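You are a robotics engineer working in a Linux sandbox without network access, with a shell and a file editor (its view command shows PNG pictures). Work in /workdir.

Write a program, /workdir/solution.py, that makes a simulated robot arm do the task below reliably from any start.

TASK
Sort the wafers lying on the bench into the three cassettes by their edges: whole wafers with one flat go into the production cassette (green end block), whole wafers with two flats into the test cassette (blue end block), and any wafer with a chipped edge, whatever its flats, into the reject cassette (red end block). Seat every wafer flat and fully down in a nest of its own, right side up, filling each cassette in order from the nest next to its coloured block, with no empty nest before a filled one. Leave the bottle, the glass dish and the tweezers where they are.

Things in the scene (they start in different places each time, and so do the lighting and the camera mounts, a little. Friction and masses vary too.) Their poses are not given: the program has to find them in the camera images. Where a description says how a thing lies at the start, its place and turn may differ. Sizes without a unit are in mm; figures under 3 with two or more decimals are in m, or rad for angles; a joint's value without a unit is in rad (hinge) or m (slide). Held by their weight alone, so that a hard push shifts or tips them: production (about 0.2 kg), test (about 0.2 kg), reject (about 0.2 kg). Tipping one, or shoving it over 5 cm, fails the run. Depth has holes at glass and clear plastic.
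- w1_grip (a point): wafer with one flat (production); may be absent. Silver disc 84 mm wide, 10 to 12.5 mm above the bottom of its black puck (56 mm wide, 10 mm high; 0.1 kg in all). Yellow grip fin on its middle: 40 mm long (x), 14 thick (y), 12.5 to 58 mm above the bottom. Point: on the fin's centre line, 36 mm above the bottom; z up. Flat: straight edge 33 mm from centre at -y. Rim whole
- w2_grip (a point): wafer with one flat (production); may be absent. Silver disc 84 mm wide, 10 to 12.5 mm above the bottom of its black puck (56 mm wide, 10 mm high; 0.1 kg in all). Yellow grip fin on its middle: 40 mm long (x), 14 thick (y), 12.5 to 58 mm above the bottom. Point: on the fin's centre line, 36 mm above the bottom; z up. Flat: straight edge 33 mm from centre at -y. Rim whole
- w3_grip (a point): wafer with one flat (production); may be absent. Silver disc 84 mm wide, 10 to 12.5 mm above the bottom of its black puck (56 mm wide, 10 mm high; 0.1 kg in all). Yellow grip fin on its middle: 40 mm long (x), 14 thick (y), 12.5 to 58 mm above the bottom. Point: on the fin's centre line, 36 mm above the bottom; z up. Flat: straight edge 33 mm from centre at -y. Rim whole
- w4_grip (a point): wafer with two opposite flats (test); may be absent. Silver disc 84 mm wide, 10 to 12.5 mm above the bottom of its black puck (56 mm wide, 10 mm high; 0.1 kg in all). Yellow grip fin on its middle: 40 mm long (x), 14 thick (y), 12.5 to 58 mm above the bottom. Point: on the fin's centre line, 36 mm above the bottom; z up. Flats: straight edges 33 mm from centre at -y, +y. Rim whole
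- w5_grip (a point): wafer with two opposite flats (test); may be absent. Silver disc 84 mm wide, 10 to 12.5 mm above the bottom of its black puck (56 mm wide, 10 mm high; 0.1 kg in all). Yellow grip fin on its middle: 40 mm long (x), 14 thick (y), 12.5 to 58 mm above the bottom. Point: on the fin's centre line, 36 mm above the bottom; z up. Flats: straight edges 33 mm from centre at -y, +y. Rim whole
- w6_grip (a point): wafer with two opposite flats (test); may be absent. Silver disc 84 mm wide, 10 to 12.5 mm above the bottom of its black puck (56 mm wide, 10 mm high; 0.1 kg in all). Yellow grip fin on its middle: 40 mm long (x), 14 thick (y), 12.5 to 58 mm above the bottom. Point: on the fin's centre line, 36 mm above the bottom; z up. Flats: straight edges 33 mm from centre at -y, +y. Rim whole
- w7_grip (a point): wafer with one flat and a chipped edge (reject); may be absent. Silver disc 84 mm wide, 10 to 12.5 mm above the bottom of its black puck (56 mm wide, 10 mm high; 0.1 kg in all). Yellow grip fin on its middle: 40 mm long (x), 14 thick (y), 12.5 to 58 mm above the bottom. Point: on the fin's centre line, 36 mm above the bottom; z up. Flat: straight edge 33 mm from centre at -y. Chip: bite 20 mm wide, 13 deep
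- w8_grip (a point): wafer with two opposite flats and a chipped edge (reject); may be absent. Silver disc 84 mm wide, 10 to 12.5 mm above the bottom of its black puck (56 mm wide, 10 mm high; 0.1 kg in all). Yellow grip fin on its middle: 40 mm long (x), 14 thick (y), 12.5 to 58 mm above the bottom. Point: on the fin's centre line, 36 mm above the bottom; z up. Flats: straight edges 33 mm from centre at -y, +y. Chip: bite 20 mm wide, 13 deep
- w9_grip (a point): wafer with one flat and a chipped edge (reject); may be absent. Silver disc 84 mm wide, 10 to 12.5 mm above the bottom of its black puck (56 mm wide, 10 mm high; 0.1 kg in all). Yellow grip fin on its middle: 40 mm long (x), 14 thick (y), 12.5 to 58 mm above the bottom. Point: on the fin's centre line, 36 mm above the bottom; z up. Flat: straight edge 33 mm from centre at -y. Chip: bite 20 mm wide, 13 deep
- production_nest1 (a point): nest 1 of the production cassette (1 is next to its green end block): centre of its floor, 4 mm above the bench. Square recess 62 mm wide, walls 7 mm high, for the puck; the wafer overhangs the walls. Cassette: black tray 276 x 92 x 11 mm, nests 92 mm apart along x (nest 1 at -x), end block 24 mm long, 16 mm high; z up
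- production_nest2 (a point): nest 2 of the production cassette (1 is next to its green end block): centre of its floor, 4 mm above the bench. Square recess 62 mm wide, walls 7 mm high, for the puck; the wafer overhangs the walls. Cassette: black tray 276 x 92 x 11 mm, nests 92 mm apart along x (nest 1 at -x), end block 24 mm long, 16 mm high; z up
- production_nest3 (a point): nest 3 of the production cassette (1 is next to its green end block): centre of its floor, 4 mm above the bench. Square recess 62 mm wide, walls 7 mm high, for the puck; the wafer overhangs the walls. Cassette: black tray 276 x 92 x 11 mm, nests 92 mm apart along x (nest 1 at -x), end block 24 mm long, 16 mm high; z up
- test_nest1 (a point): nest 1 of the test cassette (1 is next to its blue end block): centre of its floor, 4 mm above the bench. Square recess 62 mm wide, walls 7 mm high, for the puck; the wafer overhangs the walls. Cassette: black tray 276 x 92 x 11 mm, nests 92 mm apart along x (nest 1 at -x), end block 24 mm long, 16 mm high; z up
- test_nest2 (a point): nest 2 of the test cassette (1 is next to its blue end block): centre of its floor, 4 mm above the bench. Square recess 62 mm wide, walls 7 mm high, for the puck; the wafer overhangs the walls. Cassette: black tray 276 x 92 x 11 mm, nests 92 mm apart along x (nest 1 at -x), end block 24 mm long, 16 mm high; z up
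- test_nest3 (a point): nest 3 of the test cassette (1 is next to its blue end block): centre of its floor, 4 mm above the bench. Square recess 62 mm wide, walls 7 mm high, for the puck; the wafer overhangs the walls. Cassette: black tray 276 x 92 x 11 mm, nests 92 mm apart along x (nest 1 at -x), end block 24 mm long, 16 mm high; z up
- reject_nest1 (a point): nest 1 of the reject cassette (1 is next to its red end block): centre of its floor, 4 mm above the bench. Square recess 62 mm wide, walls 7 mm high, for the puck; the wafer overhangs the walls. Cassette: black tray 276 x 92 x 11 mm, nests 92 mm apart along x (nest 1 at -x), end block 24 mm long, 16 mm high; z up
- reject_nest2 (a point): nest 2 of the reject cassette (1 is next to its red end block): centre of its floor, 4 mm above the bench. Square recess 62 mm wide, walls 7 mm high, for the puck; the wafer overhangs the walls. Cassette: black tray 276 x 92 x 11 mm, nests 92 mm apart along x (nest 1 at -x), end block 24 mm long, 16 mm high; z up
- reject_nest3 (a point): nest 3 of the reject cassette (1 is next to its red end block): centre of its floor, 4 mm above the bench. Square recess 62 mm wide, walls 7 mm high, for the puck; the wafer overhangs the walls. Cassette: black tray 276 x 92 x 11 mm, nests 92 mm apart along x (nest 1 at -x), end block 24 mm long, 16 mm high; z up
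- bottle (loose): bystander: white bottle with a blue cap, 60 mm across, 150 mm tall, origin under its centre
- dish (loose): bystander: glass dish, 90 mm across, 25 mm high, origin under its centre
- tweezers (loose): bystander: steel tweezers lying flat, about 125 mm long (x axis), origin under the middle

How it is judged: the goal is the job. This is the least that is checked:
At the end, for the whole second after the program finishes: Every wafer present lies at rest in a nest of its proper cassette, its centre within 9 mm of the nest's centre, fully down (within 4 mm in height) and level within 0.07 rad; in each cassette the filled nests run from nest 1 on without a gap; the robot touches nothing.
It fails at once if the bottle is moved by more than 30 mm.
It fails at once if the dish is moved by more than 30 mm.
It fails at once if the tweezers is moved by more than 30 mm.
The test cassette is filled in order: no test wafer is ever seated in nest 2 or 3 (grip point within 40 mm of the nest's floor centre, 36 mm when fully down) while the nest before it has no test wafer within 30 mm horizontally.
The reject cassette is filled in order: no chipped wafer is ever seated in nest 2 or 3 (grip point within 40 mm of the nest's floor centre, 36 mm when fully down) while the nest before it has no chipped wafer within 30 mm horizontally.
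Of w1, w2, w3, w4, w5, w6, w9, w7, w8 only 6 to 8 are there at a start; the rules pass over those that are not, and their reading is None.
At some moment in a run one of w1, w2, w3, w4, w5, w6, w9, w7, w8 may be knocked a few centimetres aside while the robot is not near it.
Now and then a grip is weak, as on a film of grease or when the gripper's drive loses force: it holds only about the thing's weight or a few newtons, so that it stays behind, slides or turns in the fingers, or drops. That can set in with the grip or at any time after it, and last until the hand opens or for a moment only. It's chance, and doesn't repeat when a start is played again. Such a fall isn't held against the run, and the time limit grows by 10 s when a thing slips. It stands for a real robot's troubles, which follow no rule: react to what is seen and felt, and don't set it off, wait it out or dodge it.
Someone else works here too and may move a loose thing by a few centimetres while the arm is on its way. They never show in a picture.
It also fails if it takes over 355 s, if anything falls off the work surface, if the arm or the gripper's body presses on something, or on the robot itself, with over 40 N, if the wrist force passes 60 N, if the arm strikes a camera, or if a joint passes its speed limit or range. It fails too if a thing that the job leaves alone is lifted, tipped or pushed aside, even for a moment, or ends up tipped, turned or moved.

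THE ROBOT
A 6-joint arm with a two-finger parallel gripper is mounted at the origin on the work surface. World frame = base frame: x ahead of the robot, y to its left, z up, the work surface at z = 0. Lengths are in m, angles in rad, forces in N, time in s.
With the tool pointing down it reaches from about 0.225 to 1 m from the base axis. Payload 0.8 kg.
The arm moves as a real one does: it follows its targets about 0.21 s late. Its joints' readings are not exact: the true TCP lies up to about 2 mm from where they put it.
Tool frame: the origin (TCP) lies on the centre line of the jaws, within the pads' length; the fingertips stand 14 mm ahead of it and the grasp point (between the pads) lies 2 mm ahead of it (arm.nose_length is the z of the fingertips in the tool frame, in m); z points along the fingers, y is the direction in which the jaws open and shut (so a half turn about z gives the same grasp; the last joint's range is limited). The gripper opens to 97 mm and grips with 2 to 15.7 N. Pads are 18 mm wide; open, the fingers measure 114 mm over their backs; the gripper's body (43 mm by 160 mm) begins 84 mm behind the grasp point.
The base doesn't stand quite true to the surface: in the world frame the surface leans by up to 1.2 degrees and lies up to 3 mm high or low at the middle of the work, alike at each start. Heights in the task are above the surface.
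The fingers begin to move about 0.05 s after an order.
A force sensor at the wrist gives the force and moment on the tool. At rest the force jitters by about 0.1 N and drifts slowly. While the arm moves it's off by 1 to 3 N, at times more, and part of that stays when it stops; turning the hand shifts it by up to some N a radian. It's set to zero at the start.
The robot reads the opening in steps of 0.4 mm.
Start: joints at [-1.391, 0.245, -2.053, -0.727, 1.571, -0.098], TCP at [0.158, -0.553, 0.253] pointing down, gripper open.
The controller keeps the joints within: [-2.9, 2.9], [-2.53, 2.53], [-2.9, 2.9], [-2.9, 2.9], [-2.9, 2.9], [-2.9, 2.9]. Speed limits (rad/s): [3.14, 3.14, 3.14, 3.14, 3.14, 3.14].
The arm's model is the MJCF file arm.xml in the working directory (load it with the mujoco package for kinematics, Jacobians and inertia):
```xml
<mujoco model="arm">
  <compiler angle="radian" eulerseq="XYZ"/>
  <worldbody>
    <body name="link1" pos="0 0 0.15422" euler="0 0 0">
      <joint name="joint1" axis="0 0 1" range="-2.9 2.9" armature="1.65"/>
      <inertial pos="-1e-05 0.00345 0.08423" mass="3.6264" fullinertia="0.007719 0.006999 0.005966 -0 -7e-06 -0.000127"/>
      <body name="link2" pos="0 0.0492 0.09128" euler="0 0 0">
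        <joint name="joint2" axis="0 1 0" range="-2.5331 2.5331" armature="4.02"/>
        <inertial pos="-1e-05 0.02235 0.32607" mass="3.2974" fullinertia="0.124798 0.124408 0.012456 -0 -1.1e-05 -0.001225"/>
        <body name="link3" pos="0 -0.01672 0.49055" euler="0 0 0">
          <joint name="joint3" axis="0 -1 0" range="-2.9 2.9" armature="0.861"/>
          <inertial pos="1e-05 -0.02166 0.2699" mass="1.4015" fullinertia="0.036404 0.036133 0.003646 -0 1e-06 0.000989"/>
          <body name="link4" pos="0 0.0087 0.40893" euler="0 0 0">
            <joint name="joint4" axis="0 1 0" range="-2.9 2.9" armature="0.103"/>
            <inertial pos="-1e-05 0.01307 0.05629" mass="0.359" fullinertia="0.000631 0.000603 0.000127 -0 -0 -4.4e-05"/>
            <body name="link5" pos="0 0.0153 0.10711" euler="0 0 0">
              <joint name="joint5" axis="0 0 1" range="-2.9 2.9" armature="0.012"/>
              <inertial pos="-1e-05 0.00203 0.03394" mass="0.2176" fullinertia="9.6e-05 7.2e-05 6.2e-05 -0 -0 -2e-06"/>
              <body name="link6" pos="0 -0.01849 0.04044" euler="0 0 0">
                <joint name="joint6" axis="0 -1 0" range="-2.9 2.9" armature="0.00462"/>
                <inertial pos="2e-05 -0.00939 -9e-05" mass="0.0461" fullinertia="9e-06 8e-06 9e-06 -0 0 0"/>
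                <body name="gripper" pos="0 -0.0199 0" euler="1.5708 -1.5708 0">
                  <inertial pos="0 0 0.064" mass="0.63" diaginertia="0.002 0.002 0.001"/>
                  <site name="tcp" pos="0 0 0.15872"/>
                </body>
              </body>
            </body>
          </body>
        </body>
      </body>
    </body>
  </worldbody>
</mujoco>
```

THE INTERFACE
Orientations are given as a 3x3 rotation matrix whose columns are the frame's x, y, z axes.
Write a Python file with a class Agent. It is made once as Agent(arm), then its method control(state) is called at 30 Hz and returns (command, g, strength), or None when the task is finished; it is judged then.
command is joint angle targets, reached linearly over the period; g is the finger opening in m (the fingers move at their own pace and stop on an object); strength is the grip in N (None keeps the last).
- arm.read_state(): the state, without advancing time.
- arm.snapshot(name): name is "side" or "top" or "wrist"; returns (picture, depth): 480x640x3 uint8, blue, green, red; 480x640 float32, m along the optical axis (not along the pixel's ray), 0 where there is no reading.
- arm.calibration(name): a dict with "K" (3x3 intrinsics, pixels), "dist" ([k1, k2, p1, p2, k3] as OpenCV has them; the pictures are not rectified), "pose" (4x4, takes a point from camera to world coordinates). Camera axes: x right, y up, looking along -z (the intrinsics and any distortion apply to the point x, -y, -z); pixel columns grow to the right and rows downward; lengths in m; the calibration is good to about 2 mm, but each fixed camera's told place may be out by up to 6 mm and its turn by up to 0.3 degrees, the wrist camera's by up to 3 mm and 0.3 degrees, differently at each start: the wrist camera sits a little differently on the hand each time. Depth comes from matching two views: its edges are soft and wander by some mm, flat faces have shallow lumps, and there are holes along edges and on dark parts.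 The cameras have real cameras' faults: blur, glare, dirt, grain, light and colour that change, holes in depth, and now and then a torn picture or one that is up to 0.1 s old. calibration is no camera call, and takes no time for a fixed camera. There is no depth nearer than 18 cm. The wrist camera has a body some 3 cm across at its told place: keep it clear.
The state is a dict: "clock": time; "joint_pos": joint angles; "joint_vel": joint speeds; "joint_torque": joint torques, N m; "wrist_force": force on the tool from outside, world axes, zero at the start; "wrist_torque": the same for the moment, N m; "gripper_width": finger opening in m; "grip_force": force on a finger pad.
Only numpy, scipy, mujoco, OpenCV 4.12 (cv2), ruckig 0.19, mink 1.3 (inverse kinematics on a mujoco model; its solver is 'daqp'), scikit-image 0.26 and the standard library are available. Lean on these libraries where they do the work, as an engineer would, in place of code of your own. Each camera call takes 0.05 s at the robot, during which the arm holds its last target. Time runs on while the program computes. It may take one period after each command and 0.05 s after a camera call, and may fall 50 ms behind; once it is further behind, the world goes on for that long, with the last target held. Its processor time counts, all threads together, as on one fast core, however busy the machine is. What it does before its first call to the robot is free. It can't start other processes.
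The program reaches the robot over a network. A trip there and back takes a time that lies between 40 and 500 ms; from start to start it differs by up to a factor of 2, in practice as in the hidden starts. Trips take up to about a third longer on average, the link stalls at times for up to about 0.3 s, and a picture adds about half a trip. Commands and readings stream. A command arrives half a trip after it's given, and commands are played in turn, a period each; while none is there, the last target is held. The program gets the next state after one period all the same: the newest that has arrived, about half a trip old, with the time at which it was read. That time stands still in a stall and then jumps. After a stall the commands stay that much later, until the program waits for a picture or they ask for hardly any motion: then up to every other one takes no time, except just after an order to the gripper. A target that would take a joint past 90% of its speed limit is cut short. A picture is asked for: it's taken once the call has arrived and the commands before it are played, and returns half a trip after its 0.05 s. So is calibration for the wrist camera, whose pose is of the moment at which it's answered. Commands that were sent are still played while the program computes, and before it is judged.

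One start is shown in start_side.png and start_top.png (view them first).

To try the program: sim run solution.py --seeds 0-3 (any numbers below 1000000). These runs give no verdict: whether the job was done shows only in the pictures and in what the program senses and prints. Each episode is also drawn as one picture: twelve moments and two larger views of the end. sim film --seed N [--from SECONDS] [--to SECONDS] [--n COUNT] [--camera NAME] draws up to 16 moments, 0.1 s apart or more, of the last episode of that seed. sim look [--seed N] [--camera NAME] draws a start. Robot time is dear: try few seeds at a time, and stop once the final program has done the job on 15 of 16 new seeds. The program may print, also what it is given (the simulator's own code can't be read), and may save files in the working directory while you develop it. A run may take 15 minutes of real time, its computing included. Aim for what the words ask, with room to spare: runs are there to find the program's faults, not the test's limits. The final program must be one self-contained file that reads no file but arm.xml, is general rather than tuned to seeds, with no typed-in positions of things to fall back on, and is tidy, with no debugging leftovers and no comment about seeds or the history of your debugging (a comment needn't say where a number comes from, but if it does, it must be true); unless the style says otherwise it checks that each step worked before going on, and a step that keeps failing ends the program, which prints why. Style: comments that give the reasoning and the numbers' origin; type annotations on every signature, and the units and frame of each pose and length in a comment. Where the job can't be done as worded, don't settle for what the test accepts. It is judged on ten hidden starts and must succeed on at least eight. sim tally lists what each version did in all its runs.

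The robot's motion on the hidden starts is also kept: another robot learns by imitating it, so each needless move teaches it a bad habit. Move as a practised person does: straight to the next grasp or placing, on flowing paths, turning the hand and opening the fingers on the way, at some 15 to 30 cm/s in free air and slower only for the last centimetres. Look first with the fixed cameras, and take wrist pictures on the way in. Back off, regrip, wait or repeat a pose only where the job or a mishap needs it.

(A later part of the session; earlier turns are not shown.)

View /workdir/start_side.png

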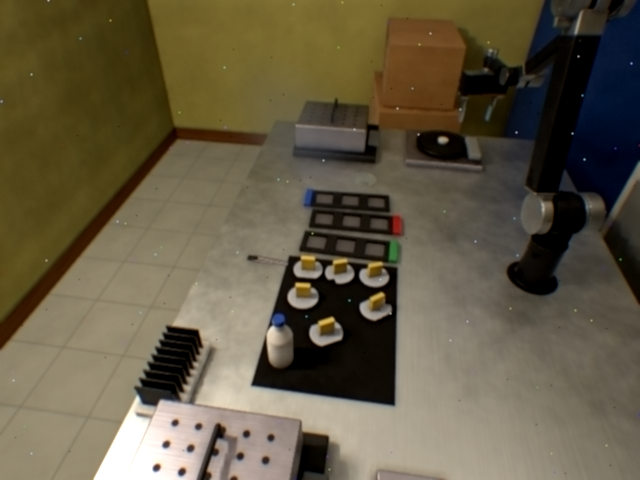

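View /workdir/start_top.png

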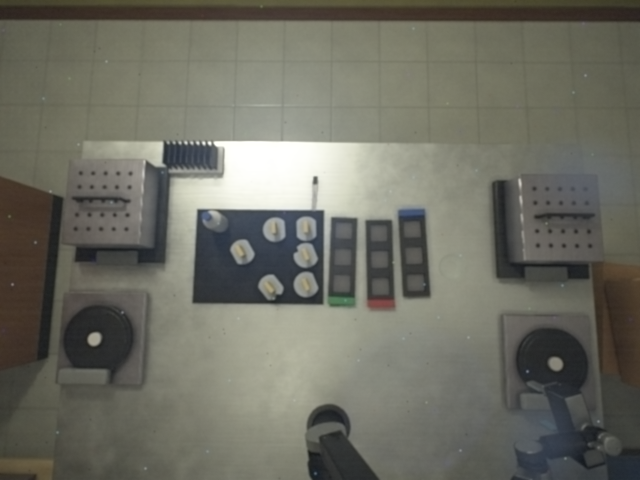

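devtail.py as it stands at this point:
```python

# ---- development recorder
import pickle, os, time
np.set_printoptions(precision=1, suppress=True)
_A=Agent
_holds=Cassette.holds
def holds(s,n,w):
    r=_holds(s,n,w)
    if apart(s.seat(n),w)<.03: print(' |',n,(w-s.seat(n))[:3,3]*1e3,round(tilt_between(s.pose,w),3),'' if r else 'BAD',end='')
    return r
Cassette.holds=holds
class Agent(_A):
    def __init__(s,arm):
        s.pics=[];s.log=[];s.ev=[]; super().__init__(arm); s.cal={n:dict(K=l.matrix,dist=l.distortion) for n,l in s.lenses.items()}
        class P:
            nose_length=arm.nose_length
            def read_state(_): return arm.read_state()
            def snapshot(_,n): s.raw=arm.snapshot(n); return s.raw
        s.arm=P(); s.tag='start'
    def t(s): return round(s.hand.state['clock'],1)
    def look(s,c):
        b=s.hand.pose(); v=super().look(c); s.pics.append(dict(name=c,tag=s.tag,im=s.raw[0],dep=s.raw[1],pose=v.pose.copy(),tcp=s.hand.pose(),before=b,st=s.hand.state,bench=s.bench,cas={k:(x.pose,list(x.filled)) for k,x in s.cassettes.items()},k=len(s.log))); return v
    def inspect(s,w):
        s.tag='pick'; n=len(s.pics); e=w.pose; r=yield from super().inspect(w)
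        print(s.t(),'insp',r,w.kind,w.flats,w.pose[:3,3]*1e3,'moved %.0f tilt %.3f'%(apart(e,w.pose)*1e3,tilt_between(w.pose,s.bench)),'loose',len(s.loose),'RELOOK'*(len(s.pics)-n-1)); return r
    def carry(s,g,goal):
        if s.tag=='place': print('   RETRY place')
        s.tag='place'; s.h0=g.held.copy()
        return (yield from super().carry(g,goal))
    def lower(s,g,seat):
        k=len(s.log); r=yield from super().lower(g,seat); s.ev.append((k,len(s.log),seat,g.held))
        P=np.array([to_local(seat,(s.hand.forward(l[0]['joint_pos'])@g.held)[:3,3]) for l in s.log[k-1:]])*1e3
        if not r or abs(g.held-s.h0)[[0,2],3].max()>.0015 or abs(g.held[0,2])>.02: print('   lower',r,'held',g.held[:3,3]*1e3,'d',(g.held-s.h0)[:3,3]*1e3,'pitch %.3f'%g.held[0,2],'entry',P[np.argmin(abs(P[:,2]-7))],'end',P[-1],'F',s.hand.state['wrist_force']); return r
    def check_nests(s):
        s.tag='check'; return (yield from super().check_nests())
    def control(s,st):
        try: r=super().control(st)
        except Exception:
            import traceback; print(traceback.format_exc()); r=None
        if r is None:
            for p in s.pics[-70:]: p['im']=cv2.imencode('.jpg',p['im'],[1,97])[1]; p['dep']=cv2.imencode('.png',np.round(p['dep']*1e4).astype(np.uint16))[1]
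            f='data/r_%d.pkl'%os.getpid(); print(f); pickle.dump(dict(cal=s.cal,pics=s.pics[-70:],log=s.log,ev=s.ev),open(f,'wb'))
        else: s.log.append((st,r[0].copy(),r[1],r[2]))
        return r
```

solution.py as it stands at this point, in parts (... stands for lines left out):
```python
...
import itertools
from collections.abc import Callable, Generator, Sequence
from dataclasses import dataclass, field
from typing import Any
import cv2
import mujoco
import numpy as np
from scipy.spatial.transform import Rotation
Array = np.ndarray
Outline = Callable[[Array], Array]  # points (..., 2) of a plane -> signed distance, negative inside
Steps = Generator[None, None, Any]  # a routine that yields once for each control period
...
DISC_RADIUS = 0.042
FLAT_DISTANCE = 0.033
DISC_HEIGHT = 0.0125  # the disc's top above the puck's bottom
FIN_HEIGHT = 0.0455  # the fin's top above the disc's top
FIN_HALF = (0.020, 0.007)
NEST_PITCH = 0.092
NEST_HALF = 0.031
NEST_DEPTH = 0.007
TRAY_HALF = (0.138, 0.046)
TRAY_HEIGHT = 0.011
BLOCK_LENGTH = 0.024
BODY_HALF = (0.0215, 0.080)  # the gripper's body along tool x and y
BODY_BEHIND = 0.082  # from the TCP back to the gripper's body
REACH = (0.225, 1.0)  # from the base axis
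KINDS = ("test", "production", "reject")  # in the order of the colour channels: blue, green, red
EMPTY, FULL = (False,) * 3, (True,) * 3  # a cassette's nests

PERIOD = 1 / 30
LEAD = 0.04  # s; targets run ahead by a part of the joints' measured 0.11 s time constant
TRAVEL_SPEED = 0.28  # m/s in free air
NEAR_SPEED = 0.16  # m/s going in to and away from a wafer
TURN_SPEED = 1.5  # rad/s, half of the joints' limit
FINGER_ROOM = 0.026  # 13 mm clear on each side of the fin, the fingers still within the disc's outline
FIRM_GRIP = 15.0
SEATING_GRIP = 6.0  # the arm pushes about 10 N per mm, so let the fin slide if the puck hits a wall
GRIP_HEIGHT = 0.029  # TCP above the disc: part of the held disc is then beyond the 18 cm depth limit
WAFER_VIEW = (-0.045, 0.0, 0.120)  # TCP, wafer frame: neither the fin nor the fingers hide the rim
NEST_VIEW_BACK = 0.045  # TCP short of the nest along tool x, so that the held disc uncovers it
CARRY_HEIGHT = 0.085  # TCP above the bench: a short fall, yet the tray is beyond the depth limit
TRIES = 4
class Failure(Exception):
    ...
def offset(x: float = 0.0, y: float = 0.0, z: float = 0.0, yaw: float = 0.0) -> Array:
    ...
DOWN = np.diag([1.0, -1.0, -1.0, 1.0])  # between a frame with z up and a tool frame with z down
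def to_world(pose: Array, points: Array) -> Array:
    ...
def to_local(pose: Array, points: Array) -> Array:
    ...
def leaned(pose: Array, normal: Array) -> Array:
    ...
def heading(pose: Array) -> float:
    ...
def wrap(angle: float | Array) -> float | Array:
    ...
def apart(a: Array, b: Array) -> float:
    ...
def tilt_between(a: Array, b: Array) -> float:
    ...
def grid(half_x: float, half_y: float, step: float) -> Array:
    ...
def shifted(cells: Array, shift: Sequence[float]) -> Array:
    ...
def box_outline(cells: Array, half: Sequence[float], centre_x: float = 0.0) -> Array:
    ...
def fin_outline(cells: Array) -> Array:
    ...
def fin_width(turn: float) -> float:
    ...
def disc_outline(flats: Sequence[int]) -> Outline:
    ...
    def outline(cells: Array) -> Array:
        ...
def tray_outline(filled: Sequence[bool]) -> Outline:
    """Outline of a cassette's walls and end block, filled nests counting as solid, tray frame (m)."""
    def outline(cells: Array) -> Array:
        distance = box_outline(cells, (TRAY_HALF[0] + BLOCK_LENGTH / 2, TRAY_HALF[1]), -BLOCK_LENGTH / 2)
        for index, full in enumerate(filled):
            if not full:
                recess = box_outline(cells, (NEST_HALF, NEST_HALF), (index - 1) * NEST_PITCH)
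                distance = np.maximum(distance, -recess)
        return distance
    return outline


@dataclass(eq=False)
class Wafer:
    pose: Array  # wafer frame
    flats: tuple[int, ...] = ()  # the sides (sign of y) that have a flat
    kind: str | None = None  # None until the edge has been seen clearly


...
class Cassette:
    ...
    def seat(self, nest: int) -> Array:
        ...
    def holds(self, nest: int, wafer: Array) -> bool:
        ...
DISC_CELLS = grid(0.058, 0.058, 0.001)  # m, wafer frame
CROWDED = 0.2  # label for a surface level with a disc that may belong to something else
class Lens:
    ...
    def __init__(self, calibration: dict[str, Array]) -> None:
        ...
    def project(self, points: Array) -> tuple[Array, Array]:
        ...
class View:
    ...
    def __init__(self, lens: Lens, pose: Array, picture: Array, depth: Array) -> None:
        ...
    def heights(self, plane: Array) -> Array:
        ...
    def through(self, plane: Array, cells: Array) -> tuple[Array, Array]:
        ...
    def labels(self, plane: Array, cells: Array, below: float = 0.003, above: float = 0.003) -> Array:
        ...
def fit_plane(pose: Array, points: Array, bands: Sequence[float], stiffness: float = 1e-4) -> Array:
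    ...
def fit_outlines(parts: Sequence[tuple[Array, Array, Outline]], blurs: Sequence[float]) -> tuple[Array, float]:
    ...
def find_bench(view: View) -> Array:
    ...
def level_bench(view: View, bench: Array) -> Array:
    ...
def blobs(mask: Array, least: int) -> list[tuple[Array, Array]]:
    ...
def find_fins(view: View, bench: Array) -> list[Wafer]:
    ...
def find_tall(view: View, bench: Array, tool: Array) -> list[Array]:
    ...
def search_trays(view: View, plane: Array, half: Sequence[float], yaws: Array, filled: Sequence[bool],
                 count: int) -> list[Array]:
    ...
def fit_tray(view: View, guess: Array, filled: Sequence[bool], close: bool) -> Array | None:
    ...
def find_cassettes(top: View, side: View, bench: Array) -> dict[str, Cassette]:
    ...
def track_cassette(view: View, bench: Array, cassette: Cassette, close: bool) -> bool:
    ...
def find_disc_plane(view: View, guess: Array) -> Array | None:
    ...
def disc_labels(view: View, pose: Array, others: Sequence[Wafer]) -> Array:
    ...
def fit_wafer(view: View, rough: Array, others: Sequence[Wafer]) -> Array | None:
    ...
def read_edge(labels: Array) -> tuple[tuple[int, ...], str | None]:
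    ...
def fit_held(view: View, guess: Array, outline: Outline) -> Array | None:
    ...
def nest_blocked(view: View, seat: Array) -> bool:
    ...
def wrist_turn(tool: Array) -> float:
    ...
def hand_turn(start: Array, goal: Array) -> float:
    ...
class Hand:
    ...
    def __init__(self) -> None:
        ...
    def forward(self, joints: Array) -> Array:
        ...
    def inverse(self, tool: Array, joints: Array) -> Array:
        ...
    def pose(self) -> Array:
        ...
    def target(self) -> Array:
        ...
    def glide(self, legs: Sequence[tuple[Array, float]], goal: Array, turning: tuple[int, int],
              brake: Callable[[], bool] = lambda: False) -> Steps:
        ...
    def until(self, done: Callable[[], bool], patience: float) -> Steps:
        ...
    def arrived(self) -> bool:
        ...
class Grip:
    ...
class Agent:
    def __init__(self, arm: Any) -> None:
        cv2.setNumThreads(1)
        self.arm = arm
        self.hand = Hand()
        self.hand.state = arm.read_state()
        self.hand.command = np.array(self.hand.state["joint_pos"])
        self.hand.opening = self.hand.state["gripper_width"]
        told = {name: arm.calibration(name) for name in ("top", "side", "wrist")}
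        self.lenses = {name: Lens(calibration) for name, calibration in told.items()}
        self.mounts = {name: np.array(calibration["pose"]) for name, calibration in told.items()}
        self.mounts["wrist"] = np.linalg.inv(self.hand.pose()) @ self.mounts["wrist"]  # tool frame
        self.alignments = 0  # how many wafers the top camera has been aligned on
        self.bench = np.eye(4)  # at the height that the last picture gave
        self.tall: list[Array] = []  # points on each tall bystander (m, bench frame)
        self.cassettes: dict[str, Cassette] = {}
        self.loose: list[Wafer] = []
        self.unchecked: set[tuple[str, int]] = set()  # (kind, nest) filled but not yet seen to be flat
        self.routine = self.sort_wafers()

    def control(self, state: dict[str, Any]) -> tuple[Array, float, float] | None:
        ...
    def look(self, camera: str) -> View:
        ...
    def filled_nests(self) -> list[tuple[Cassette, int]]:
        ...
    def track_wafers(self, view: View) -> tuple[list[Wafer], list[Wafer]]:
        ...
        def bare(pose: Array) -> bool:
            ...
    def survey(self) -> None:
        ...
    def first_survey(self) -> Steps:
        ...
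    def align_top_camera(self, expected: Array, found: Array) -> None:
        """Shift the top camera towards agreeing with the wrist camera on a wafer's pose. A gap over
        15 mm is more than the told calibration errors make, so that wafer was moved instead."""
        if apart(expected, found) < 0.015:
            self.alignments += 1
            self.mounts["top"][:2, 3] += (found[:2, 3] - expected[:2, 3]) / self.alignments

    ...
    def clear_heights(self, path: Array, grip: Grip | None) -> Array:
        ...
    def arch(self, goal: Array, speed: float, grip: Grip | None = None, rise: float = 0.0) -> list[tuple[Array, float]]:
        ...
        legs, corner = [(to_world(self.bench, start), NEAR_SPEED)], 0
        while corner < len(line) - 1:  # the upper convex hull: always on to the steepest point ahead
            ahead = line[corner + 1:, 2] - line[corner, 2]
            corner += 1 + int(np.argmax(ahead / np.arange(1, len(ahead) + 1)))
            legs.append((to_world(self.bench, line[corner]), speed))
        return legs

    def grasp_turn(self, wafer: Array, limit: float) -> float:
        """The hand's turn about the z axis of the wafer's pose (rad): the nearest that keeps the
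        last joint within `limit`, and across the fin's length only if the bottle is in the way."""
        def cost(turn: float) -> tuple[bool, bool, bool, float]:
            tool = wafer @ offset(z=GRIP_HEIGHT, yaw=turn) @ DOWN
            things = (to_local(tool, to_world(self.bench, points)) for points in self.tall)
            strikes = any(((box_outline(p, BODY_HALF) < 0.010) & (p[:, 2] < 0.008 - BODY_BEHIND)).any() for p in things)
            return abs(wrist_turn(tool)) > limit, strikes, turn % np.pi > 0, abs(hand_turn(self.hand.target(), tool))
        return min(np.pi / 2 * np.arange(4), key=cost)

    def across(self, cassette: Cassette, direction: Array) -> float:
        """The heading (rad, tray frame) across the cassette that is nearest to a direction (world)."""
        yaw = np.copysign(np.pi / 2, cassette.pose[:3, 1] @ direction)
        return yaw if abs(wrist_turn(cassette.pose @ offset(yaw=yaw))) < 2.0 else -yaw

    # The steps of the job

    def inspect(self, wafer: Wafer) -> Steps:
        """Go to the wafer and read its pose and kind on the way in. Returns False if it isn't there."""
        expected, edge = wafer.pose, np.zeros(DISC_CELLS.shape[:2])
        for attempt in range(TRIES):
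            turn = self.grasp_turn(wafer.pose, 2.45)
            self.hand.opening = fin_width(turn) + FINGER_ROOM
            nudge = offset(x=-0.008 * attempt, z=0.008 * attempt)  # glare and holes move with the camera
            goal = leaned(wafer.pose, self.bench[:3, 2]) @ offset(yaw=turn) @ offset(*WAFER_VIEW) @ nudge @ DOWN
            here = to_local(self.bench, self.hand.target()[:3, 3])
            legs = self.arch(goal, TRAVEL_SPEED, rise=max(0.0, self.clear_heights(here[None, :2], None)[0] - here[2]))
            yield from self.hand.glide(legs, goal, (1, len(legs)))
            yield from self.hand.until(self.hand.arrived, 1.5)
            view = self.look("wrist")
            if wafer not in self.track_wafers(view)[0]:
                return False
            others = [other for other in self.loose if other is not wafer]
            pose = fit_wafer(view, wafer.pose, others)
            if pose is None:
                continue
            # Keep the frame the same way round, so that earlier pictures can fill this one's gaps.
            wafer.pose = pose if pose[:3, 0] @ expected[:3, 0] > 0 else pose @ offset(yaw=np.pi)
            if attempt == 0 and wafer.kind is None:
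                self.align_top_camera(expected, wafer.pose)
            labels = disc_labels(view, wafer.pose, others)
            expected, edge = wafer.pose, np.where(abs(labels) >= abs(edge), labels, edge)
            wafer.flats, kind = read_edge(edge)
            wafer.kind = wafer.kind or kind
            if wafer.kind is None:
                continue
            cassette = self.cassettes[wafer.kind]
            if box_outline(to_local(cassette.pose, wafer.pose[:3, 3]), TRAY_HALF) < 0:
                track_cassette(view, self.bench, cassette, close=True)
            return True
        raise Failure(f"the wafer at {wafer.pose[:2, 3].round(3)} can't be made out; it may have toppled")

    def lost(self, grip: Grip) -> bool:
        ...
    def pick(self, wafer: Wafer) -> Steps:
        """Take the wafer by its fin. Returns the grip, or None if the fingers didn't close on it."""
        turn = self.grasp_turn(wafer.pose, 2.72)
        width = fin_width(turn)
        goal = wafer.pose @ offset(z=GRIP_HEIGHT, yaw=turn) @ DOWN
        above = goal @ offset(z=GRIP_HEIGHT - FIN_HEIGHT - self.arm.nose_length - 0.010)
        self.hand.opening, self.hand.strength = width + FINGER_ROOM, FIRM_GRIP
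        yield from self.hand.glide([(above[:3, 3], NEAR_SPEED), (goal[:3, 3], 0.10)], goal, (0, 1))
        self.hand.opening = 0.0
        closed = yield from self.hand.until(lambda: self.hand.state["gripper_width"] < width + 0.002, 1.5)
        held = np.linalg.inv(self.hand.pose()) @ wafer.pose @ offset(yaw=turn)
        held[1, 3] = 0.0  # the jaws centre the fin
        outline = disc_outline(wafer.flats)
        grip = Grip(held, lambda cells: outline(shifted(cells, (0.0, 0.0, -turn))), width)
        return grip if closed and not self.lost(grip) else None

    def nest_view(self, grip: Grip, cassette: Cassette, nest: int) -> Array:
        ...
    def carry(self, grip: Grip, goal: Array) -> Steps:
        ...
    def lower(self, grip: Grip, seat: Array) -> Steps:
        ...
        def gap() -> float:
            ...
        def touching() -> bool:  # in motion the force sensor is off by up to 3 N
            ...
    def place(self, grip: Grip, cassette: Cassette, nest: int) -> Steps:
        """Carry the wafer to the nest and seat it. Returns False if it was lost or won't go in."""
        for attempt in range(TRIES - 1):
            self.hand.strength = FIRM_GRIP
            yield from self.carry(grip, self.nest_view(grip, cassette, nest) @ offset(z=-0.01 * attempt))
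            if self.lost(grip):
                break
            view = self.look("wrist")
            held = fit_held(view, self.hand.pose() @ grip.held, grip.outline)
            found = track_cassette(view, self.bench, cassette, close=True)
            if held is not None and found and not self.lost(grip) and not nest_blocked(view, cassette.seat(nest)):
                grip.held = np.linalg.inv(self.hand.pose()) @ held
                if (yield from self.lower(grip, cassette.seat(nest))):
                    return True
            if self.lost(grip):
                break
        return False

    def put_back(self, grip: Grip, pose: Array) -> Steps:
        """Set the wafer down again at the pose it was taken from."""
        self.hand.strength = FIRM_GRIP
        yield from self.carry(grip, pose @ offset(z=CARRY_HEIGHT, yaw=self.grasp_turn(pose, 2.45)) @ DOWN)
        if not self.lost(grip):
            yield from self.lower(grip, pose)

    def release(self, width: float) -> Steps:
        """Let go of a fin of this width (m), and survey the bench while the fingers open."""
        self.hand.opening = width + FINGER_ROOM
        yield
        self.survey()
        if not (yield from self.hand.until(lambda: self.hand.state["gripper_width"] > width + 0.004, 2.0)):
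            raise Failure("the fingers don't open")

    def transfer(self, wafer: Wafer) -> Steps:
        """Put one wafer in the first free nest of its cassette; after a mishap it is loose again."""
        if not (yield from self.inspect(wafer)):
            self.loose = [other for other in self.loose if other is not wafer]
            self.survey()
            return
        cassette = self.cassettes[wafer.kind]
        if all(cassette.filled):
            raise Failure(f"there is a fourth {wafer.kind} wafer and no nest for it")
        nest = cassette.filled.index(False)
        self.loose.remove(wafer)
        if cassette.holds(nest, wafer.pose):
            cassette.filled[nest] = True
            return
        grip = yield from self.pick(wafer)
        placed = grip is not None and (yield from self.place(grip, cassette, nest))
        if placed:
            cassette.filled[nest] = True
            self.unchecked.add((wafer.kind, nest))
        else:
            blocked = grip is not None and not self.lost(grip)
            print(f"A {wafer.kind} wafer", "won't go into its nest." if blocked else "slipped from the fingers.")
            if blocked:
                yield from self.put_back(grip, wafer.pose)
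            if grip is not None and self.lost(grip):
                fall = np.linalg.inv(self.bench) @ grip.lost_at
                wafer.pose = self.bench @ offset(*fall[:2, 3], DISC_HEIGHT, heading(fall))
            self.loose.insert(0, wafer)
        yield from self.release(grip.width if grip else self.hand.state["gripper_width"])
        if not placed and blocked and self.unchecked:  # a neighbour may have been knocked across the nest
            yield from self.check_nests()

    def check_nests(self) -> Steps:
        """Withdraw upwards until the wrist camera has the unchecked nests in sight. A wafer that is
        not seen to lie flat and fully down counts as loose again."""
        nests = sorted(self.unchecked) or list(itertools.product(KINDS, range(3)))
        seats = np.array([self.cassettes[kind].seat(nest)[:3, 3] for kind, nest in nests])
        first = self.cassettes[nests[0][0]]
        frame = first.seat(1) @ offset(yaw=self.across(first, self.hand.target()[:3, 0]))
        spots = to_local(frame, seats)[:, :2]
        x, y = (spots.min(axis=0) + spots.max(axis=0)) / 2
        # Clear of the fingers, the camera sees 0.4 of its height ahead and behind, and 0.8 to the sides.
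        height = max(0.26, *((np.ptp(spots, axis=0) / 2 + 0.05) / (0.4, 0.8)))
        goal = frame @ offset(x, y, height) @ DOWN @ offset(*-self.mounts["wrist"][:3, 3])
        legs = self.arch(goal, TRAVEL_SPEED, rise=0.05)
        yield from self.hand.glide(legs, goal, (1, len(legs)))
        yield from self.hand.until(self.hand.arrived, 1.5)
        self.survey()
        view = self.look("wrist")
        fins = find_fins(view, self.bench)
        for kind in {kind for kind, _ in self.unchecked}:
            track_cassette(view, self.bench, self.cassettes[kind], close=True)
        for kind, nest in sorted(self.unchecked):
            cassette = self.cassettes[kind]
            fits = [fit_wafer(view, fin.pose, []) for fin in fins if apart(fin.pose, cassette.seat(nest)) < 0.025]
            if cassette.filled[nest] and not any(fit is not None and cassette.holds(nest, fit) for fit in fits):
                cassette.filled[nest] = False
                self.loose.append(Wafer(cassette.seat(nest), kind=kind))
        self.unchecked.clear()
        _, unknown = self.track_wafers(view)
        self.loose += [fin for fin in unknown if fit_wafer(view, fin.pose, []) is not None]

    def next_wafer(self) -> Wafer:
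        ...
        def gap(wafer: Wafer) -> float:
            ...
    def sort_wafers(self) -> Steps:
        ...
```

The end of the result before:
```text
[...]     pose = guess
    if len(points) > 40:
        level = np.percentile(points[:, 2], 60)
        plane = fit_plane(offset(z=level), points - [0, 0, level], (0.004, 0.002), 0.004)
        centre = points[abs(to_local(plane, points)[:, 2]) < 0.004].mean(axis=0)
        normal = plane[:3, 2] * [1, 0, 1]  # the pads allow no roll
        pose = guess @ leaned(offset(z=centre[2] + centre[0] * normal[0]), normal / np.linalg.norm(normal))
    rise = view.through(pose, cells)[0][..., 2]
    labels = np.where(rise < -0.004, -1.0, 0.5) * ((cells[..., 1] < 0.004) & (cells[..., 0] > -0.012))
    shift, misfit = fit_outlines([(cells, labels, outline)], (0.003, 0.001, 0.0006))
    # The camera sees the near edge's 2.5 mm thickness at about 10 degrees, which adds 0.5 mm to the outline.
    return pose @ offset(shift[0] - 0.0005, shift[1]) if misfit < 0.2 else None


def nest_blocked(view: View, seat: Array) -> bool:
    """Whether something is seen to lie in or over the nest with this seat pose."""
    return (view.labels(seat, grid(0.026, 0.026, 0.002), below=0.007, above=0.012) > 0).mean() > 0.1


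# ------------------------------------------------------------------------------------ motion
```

```bash
cd /workdir; cat > ed.py <<'E'
class Ed:
    def __init__(s,f): s.f=f; s.s=open(f).read()
    def rep(s,a,b):
        assert a in s.s,a
        s.s=s.s.replace(a,b)
    def block(s,a,b,t):
        i=s.s.index(a); j=s.s.index(b,i); s.s=s.s[:i]+t+s.s[j:]
    def save(s): open(s.f,'w').write(s.s)
E
python - <<'E'
from ed import Ed
e=Ed('devtail.py'); e.rep("s.hand.state['wrist_force']); return r","s.hand.state['wrist_force'])\n        return r"); e.save()
e=Ed('solution.py')
e.block("        grip = yield from self.pick(wafer)","    def check_nests",'''        grip = yield from self.pick(wafer)
        if not self.lost(grip) and (yield from self.place(grip, cassette, nest)):
            cassette.filled[nest] = True
            self.unchecked.add((wafer.kind, nest))
            yield from self.release(grip)
        else:
            yield from self.recover(wafer, grip)

    def recover(self, wafer: Wafer, grip: Grip) -> Steps:
        """Make a wafer that slipped, or that won't go into its nest, the next loose one."""
        blocked = not self.lost(grip)
        trouble = "won't go into its nest" if blocked else "slipped from the fingers"
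        print(f"A {wafer.kind} wafer {trouble}.")
        if blocked:
            yield from self.put_back(grip, wafer.pose)
        if self.lost(grip):
            fall = np.linalg.inv(self.bench) @ grip.lost_at
            wafer.pose = self.bench @ offset(*fall[:2, 3], DISC_HEIGHT, heading(fall))
        self.loose.insert(0, wafer)
        yield from self.release(grip)
        wafer.setbacks += 2 if blocked else 1  # a slip is chance, a blocked nest is likely to stay so
        if wafer.setbacks >= TRIES:
            raise Failure(f"the same {wafer.kind} wafer keeps failing; this time it {trouble}")
        if blocked and self.unchecked:  # a neighbour may have been knocked across the nest
            yield from self.check_nests()

''')
e.rep("has been seen clearly\n","has been seen clearly\n    setbacks: int = 0\n")
e.rep("Returns the grip, or None if the fingers didn't close on it.","Returns the grip, which counts as lost if the fingers didn't close.")
e.rep('''        grip = Grip(held, lambda cells: outline(shifted(cells, (0.0, 0.0, -turn))), width)
        return grip if closed and not self.lost(grip) else None
''','''        return Grip(held, lambda cells: outline(shifted(cells, (0.0, 0.0, -turn))), width,
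                    lost_at=None if closed else wafer.pose)
''')
e.block("    def release(","            raise Failure(\"the fingers",'''    def release(self, grip: Grip) -> Steps:
        """Let go, and survey the bench while the fingers open."""
        self.hand.opening = grip.width + FINGER_ROOM
        yield
        self.survey()
        if not (yield from self.hand.until(lambda: self.hand.state["gripper_width"] > grip.width + 0.004, 2.0)):
''')
e.rep("< 0.015:\n            self.alignments","< 0.018:\n            self.alignments"); e.rep("15 mm is more than","18 mm is more than")
e.save()
E
rm data/r_2445*; cat solution.py devtail.py > dev.py; sim run dev.py --seeds 17,35
```

```text
seed 17: stopped at 62.77 s: the force at the wrist passed 60 N (62.77 s, 0.4 s of it while the program computed)
  peaks (forces smoothed over 0.04 s; joint_speed as a share of its limit): {'wrist_N': 61.52, 'joint_speed': 0.5}; upsets: ['w6 knocked at 44.2 s']
  printed:
    4.6 insp True production (1,) [705.2  85.4  13.9] moved 12 tilt 0.003 loose 7 
    12.9 insp True test (-1, 1) [577.6  83.7  15.8] moved 3 tilt 0.003 loose 6 
    21.8 insp True test (-1, 1) [419.5  66.8  17.9] moved 4 tilt 0.003 loose 5 
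    A test wafer slipped from the fingers.
    26.5 insp True test (-1, 1) [420.1  63.9  18. ] moved 2 tilt 0.001 loose 5 
    35.4 insp True test (-1, 1) [465.3 212.7  16.1] moved 6 tilt 0.005 loose 4 
       lower True held [-0.4 -0.1 32.1] d [ 0.4 -0.1  2.3] pitch -0.016 entry [ 0.5 -0.5  7. ] end [ 0.1 -0.1  1.8] F [-0.3  0.1 -0.7]
    45.1 insp True production (-1,) [643.9 234.8  13.2] moved 3 tilt 0.002 loose 3 
    55.3 insp True reject () [556.6 304.4  13.9] moved 4 tilt 0.003 loose 2 RELOOK
    A reject wafer slipped from the fingers.
    61.7 insp True reject (1,) [615.9 272.1  13.5] moved 12 tilt 0.005 loose 2 
seed 35: ran (77.04 s, 0.8 s of it while the program computed)
  peaks (forces smoothed over 0.04 s; joint_speed as a share of its limit): {'wrist_N': 4.78, 'joint_speed': 0.41}; upsets: ['w1 was moved 22 mm at 3.4 s']
  printed:
    4.5 insp True test (-1, 1) [465.8  90.5  12.9] moved 2 tilt 0.005 loose 7 
    12.0 insp True reject (-1,) [591.6 131.8  10.8] moved 3 tilt 0.003 loose 6 
    21.2 insp True production (-1,) [514.2 182.9  11.3] moved 3 tilt 0.003 loose 5 
    31.2 insp True test (-1, 1) [656.  249.8   8.9] moved 2 tilt 0.004 loose 4 
    A test wafer slipped from the fingers.
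    35.9 insp True test (-1, 1) [655.2 242.9   9.1] moved 17 tilt 0.004 loose 4 
    44.4 insp True production (1,) [541.2 313.9   9.7] moved 3 tilt 0.003 loose 3 
    54.8 insp True production (-1,) [440.8 296.3  11.3] moved 2 tilt 0.004 loose 2 
    65.6 insp True reject (1,) [396.4 486.2  10.1] moved 1 tilt 0.003 loose 1 
     | 0 [ 2.1  0.6 -0.4] 0.009  | 1 [ 1.4 -0.5 -0.2] 0.005  | 2 [ 2.2  0.4 -0.5] 0.007  | 0 [ 1.6  0.3 -0.1] 0.02  | 1 [ 1.1  0.3 -0.2] 0.009  | 0 [0.1 0.4 0.1] 0.008  | 1 [0.3 0.5 0. ] 0.019 Sorted: 3 production, 2 test, 2 reject
    data/r_15914.pkl
seed 17 drawn, picture: /workdir/pics/film_17_17.png
seed 35 drawn, picture: /workdir/pics/film_17_35.png
2 run
```

```bash
cd /workdir; sim film --seed 17 --from 52 --to 62.7 --n 16 --camera wrist;  sim film --seed 17 --from 52 --to 62.7 --n 16 --camera side; cp $(ls -t pics/*.png | sed -n 2p) /tmp/a.png; cp $(ls -t pics/*.png | sed -n 1p) /tmp/b.png
```

View /tmp/a.png

View /tmp/b.png

```text
picture: /workdir/pics/part_0_17.png
picture: /workdir/pics/part_1_17.png
```

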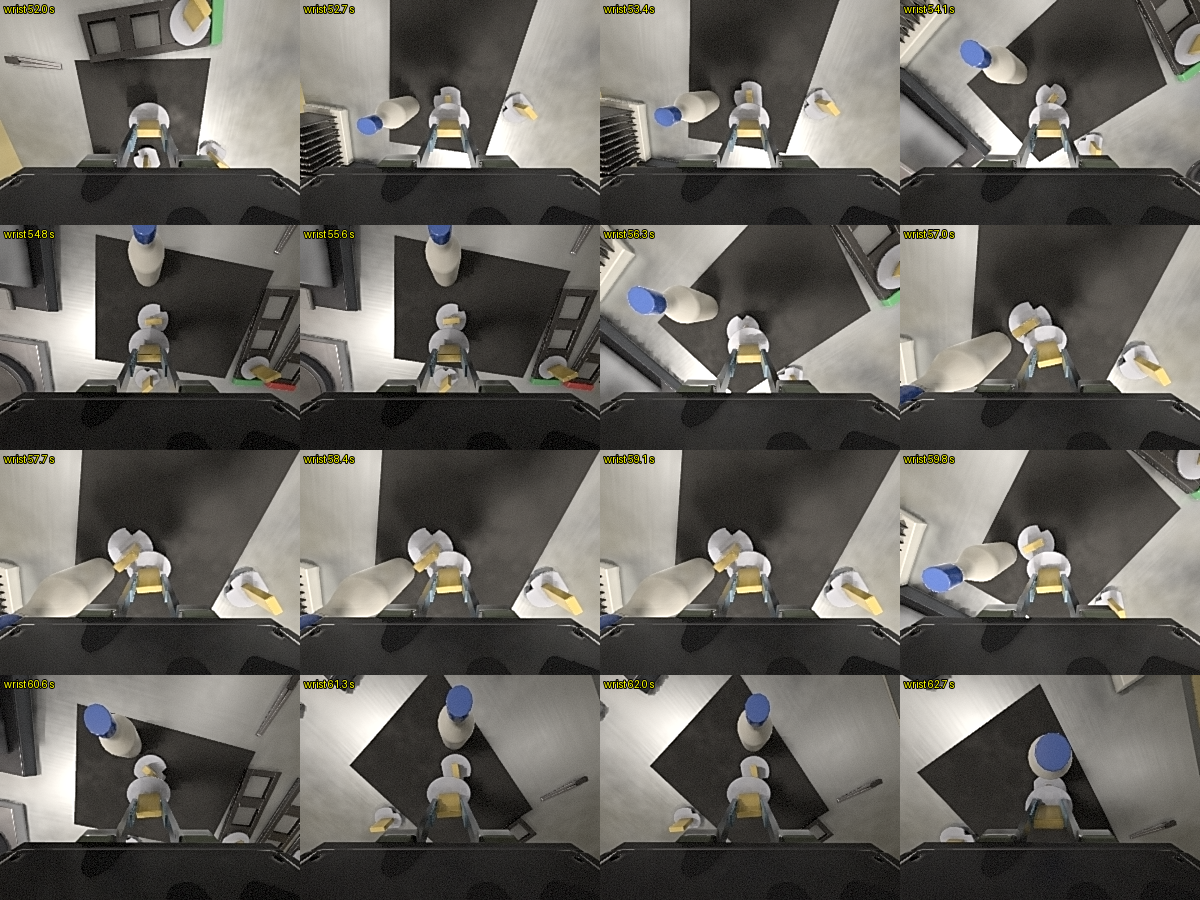

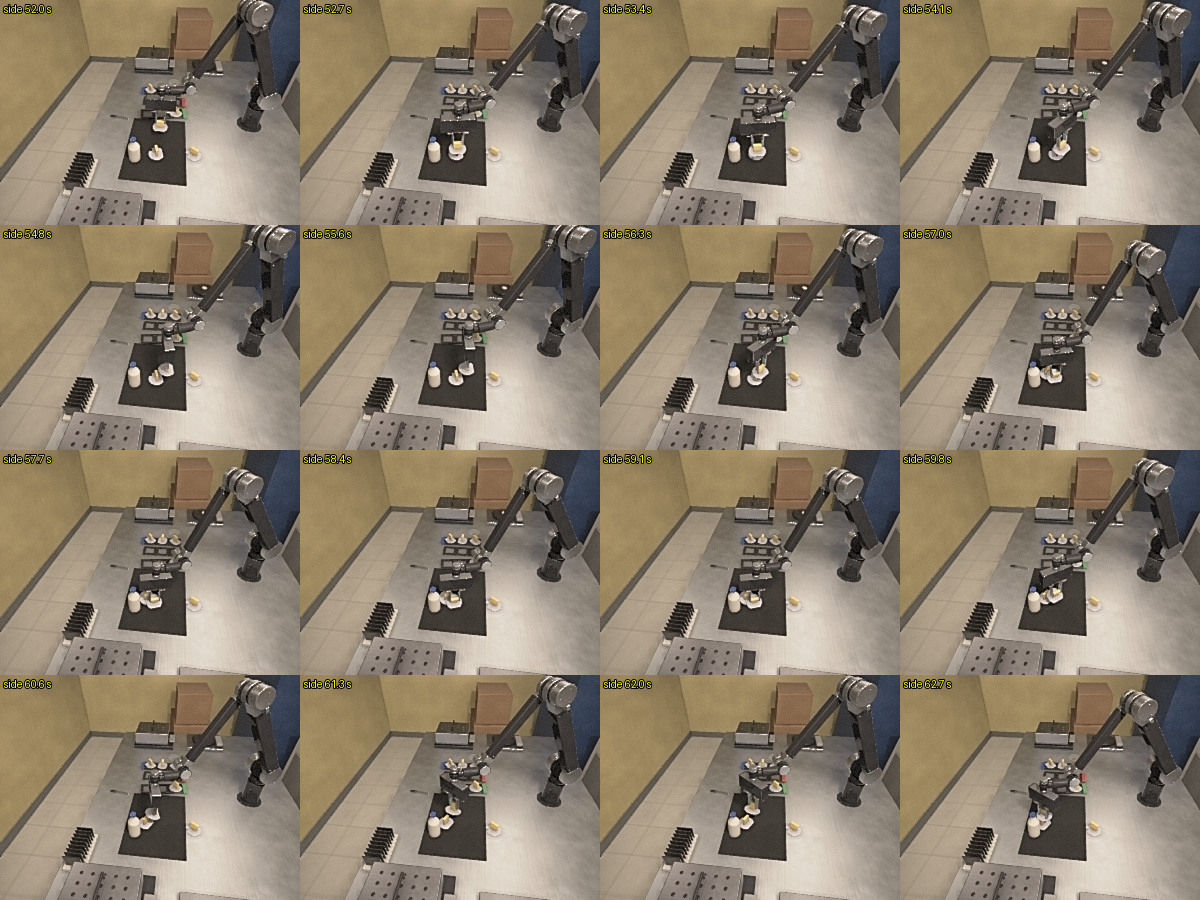

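```bash
cd /workdir; python - <<'E'
from ed import Ed
e=Ed('solution.py')
e.block("    def grasp_turn(","    def across(",'''    def grasp_turn(self, wafer: Array, lined_up: bool) -> float:
        """The hand's turn about the z axis of the wafer's pose (rad): the nearest that the last joint
        allows, and across the fin's length only if the bottle is in the way. The first choice leaves
        more to spare, so that a hand that is `lined_up` need not turn again when the pose is refined."""
        limit, spare = (2.72, 0.003) if lined_up else (2.4, 0.010)

        def cost(turn: float) -> tuple[bool, bool, bool, float]:
            tool = wafer @ offset(z=GRIP_HEIGHT, yaw=turn) @ DOWN
            tall = to_local(tool, to_world(self.bench, np.concatenate([np.empty((0, 3)), *self.tall])))
            at_body = (box_outline(tall, BODY_HALF) < spare) & (tall[:, 2] < spare - BODY_BEHIND)
            at_camera = np.linalg.norm(tall - self.mounts["wrist"][:3, 3], axis=1) < CAMERA_REACH + spare
            crosswise = fin_width(turn) > FIN_HALF[0] and not lined_up
            return (abs(wrist_turn(tool)) > limit, (at_body | at_camera).any(), crosswise,
                    abs(hand_turn(self.hand.target(), tool)))
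        return min(np.pi / 2 * np.arange(4), key=cost)

''')
e.rep("REACH = (0.225","CAMERA_REACH = 0.026  # to a corner of the wrist camera's 3 cm body\nREACH = (0.225")
e.rep('''            turn = self.grasp_turn(wafer.pose, 2.45)
            self.hand.opening = fin_width(turn) + FINGER_ROOM
''','''            turn = self.grasp_turn(wafer.pose, lined_up=attempt > 0)
''')
e.block("            here = to_local(","            view = self.look(\"wrist\")\n            if wafer not","            yield from self.travel(goal, fin_width(turn) + FINGER_ROOM)\n")
e.block("        legs = self.arch(goal, TRAVEL_SPEED, rise=0.05)","        self.survey()","        yield from self.travel(goal, self.hand.opening)\n")
e.rep("    def inspect(",'''    def travel(self, goal: Array, opening: float) -> Steps:
        """Take the empty hand to the goal tool pose, and set the opening (m) once it is off the last fin."""
        here = to_local(self.bench, self.hand.target()[:3, 3])
        clear = self.clear_heights(here[None, :2], None)[0]
        legs = self.arch(goal, TRAVEL_SPEED, rise=max(0.0, clear - here[2]))
        for _ in self.hand.glide(legs, goal, (1, len(legs))):
            if to_local(self.bench, self.hand.pose()[:3, 3])[2] > clear - 0.015:
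                self.hand.opening = opening
            yield
        self.hand.opening = opening
        yield from self.hand.until(self.hand.arrived, 1.5)

    def inspect(''')
e.rep("self.grasp_turn(wafer.pose, 2.72)","self.grasp_turn(wafer.pose, lined_up=True)")
e.rep("self.grasp_turn(pose, 2.45)","self.grasp_turn(pose, lined_up=False)")
e.save()
E
cat > inject.py <<'E'

_B=Agent
class Agent(_B):
    """Forces drops in mid-carry and one release on a nest wall."""
    rng=np.random.default_rng(os.getpid()); drop=None; n=0
    def carry(s,g,goal):
        if not getattr(s.cur,'done',0):
            s.cur.done=1; s.n+=1
            if s.n!=2: s.drop=len(s.log)+int(30*(.35+s.rng.uniform(.3,1.15)*apart(goal,s.hand.pose())/.28))
        return (yield from super().carry(g,goal))
    def pick(s,w):
        s.cur=w
        if s.n>=6: w.done=1
        return (yield from super().pick(w))
    def lower(s,g,seat):
        if s.n==2 and not hasattr(s,'bad'):
            s.bad=1; yield from super().lower(g,seat@offset(*OFF,.008)); print('   INJECT rim'); return True
        return (yield from super().lower(g,seat))
    def control(s,st):
        r=super().control(st)
        if r and s.drop and s.drop<=len(s.log)<s.drop+6:
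            if s.drop==len(s.log): print('   INJECT drop',s.t(),s.hand.target()[:3,3]*1e3)
            return r[0],.020,r[2]
        return r
OFF=(.002,.007)
E
cat solution.py devtail.py > dev.py; cat dev.py inject.py > dev_inj.py; sim run dev.py --seeds 17; sim run dev_inj.py --seeds 12,28,20
```

```text
seed 17: ran (72.94 s, 0.74 s of it while the program computed)
  peaks (forces smoothed over 0.04 s; joint_speed as a share of its limit): {'wrist_N': 7.39, 'joint_speed': 0.43}; upsets: ['w6 knocked at 44.2 s']
  printed:
    4.6 insp True production (1,) [705.2  85.4  13.9] moved 12 tilt 0.006 loose 7 
    12.9 insp True test (-1, 1) [577.6  83.7  15.7] moved 3 tilt 0.002 loose 6 
    21.8 insp True test (-1, 1) [419.7  66.8  17.9] moved 5 tilt 0.001 loose 5 
    30.9 insp True test (-1, 1) [465.2 212.8  16.1] moved 5 tilt 0.003 loose 4 
    40.8 insp True production (-1,) [643.9 235.1  13.2] moved 1 tilt 0.003 loose 3 
    48.9 insp True reject (1,) [555.7 301.4  13.8] moved 1 tilt 0.001 loose 2 
    58.1 insp True reject (1,) [358.7 287.3  16.6] moved 3 tilt 0.003 loose 1 
    A reject wafer slipped from the fingers.
    62.7 insp True reject (1,) [355.2 277.7  16.9] moved 4 tilt 0.004 loose 1 
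     | 0 [ 1.   0.9 -0.3] 0.008  | 1 [0.6 0.1 0.2] 0.004  | 0 [ 1.  -0.   0.1] 0.01  | 1 [ 0.9  0.5 -0.2] 0.007  | 0 [ 0.7  0.1 -0.3] 0.002  | 1 [ 0.9 -0.5 -0.2] 0.005  | 2 [-3.6  0.7  0. ] 0.003 Sorted: 3 test, 2 reject, 2 production
    data/r_21588.pkl
seed 17 drawn, picture: /workdir/pics/film_18_17.png
1 run
seed 12: ran (94.11 s, 0.9 s of it while the program computed)
  peaks (forces smoothed over 0.04 s; joint_speed as a share of its limit): {'wrist_N': 7.51, 'joint_speed': 0.41}; upsets: ['w2 knocked at 16.7 s']
  printed:
    4.7 insp True test (-1, 1) [436.   68.3  18.3] moved 7 tilt 0.002 loose 6 
       INJECT drop 7.8 [691.  -87.2  89.2]
    A test wafer slipped from the fingers.
    9.8 insp True test (-1, 1) [665.5 -80.4  23.6] moved 44 tilt 0.153 loose 6 
    17.2 insp True reject (-1, 1) [552.5  97.   16.4] moved 7 tilt 0.001 loose 5 
       INJECT rim
    24.7 insp True test (-1, 1) [673.2 132.3  14.6] moved 4 tilt 0.002 loose 4 
       INJECT drop 27.4 [602.4 -69.2  89.3]
    A test wafer slipped from the fingers.
    29.6 insp True test (-1, 1) [611.8 -45.4  28.5] moved 56 tilt 0.001 loose 4 
    37.9 insp True production (-1,) [359.3 258.9  17.5] moved 4 tilt 0.001 loose 3 
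       INJECT drop 41.1 [439.4 -72.8 127.6]
       lower False held [-16.2  -1.9  46.3] d [-16.7  -1.9  16.7] pitch 0.091 entry [ 0.8 -0.5  6.7] end [ 0.8 -0.5  6.7] F [ 0.6 -1.5  3.9]
       RETRY place
       lower False held [-25.5   6.7  45.3] d [-9.3  8.6 -1. ] pitch 0.071 entry [-0.3  0.5  7.4] end [-0.1  0.4  6.3] F [-0.8  2.6  5.3]
       RETRY place
    A production wafer slipped from the fingers.
    48.6 insp True production (1,) [ 474.9 -280.2   25.1] moved 4 tilt 0.001 loose 3 
     | 0 [ 0.4  2.4 -0. ] 0.003 51.9 insp True production (1,) [562.5 321.1  14.2] moved 2 tilt 0.002 loose 2 
       INJECT drop 54.5 [568.3 117.1 104.7]
    A production wafer slipped from the fingers.
    57.7 insp True production (1,) [546.6 123.7  16.2] moved 3 tilt 0.001 loose 2 
    67.7 insp True production (1,) [462.2 403.6  14.8] moved 2 tilt 0.004 loose 1 
       INJECT drop 71.0 [552.7  62.3 114. ]
    A production wafer slipped from the fingers.
    74.5 insp True production (1,) [514.9  76.5  17.1] moved 2 tilt 0.002 loose 1 
     | 1 [ 0.3 -0.7 -0.3] 0.007  | 2 [ 0.9 -0.2 -0.3] 0.002  | 0 [3.2 4.7 3. ] 0.137 BAD | 0 [ 0.2 -0.2 -0.3] 0.009  | 1 [ 0.3  0.3 -0.3] 0.006 85.9 insp True reject (-1, 1) [432.6 -34.   26.8] moved 7 tilt 0.138 loose 1 
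     | 0 [3.1 5.5 3.5] 0.139 BAD | 0 [ 1.2 -1.2 -0.2] 0.001 Sorted: 2 test, 3 production, 1 reject
    data/r_23700.pkl
seed 28: ran (106.12 s, 0.97 s of it while the program computed)
  peaks (forces smoothed over 0.04 s; joint_speed as a share of its limit): {'wrist_N': 7.56, 'joint_speed': 0.48}; upsets: ['w6 knocked at 33.1 s']
  printed:
    4.9 insp True test (-1, 1) [621.3  73.1  12.2] moved 12 tilt 0.004 loose 7 
       INJECT drop 8.0 [ 597.9 -220.8   87.8]
    A test wafer slipped from the fingers.
    10.1 insp True test (-1, 1) [ 595.3 -195.2   26.1] moved 6 tilt 0.006 loose 7 
    17.7 insp True test (-1, 1) [442.1 119.2  14.4] moved 8 tilt 0.006 loose 6 
       INJECT rim
    26.6 insp True reject (-1, 1) [706.9 104.1  10.9] moved 6 tilt 0.004 loose 5 
       INJECT drop 29.0 [603.   65.7  85.6]
    A reject wafer slipped from the fingers.
    32.0 insp True reject (-1, 1) [628.7  68.5  12.3] moved 3 tilt 0.005 loose 5 
       lower True held [-1.3 -0.9 32.2] d [-1.4 -0.9  2.8] pitch -0.011 entry [-0.5  0.2  6.8] end [-0.1  0.1  1.5] F [-0.3  0.2 -1.5]
    40.0 insp True production (-1,) [375.2 268.8  13.8] moved 5 tilt 0.004 loose 4 
       INJECT drop 43.3 [ 360.6 -102.9   89.8]
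    A production wafer slipped from the fingers.
    45.8 insp True production (-1,) [357.3 -76.1  19.9] moved 3 tilt 0.097 loose 4 
    54.0 insp True reject (-1,) [654.9 243.7  10.2] moved 4 tilt 0.008 loose 3 
       INJECT drop 56.6 [576.8  86.5  85.8]
    A reject wafer slipped from the fingers.
    59.1 insp True reject (1,) [584.1  77.2  12.9] moved 33 tilt 0.005 loose 3 
    66.9 insp True test (-1, 1) [533.9 301.8  11.3] moved 2 tilt 0.007 loose 2 
       INJECT drop 70.0 [466.8 -22.  126.7]
    A test wafer slipped from the fingers.
    73.0 insp False test (-1, 1) [457.3 -61.   15.8] moved 0 tilt 0.000 loose 3 
    74.8 insp True test (-1, 1) [467.4  81.3  14.3] moved 2 tilt 0.005 loose 2 
    85.1 insp True production (1,) [436.1 511.9  10.7] moved 3 tilt 0.004 loose 1 
     | 0 [ 0.5  0.1 -0.4] 0.006  | 1 [ 0.5 -0.2 -0.1] 0.006  | 0 [-2.3 -1.  -0.4] 0.015  | 1 [-0.4  1.2 -0.3] 0.01  | 0 [ 0.7 -0.4  0.1] 0.006  | 1 [-0.9 -7.9  3.6] 0.134 BAD | 2 [ 0.3 -0.4  0.1] 0.018 97.7 insp True test (-1, 1) [ 504.9 -316.9   25. ] moved 5 tilt 0.150 loose 1 
     | 1 [-0.3 -7.7  3.8] 0.147 BAD | 1 [0.1 0.4 0. ] 0.003 Sorted: 3 test, 2 reject, 2 production
    data/r_23704.pkl
seed 20: ran (107.93 s, 0.72 s of it while the program computed)
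  peaks (forces smoothed over 0.04 s; joint_speed as a share of its limit): {'wrist_N': 38.11, 'joint_speed': 0.52}; upsets: ['w1 was moved 26 mm at 3.6 s']
  printed:
    4.7 insp True test (-1, 1) [449.3  77.2  18.2] moved 8 tilt 0.011 loose 8 
       INJECT drop 7.9 [ 617.8 -231.8   91.4]
    A test wafer slipped from the fingers.
    10.3 insp True test (-1, 1) [ 598.8 -208.6   29.9] moved 6 tilt 0.013 loose 8 
    18.0 insp True production (1,) [544.2 100.6  16.7] moved 3 tilt 0.006 loose 7 
       INJECT rim
    26.1 insp True production (1,) [556.3 189.1  15.6] moved 1 tilt 0.009 loose 6 
       INJECT drop 28.4 [546.8 107.7  90.1]
    A production wafer slipped from the fingers.
    31.3 insp True production (1,) [557.5 133.6  16.1] moved 1 tilt 0.011 loose 6 
    39.1 insp True test (-1, 1) [447.5 192.9  17. ] moved 2 tilt 0.006 loose 5 
       INJECT drop 41.9 [490.9 -10.8 129.5]
    A test wafer slipped from the fingers.
    45.1 insp True test (-1, 1) [493.2  17.5  24.1] moved 8 tilt 0.225 loose 5 
    A test wafer slipped from the fingers.
    49.8 insp True test (-1, 1) [492.2  13.7  24.6] moved 11 tilt 0.248 loose 5 
    58.7 insp True test (-1, 1) [656.3 200.9  14.1] moved 2 tilt 0.005 loose 4 
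    A test wafer slipped from the fingers.
       INJECT drop 62.9 [624.6 167.4 136.8]
    63.4 insp True test (-1, 1) [655.3 195.   14.3] moved 2 tilt 0.007 loose 4 
    73.6 insp True reject (-1, 1) [569.  309.2  14.3] moved 3 tilt 0.011 loose 3 
       INJECT drop 77.0 [467.7 -54.2 133.9]
    A reject wafer slipped from the fingers.
    79.6 insp False reject (-1, 1) [ 458.1 -100.9   21.8] moved 0 tilt 0.000 loose 3 
    82.2 insp True reject (1,) [458.7 306.8  15.8] moved 1 tilt 0.009 loose 2 
    94.2 insp True production (1,) [468.7 409.5  14.8] moved 3 tilt 0.009 loose 1 
    Giving up: the wafer at [ 0.4 -0.2] can't be made out; it may have toppled.
    data/r_23705.pkl
seed 12 drawn, picture: /workdir/pics/film_21_12.png
seed 20 drawn, picture: /workdir/pics/film_21_20.png
seed 28 drawn, picture: /workdir/pics/film_21_28.png
3 run
```

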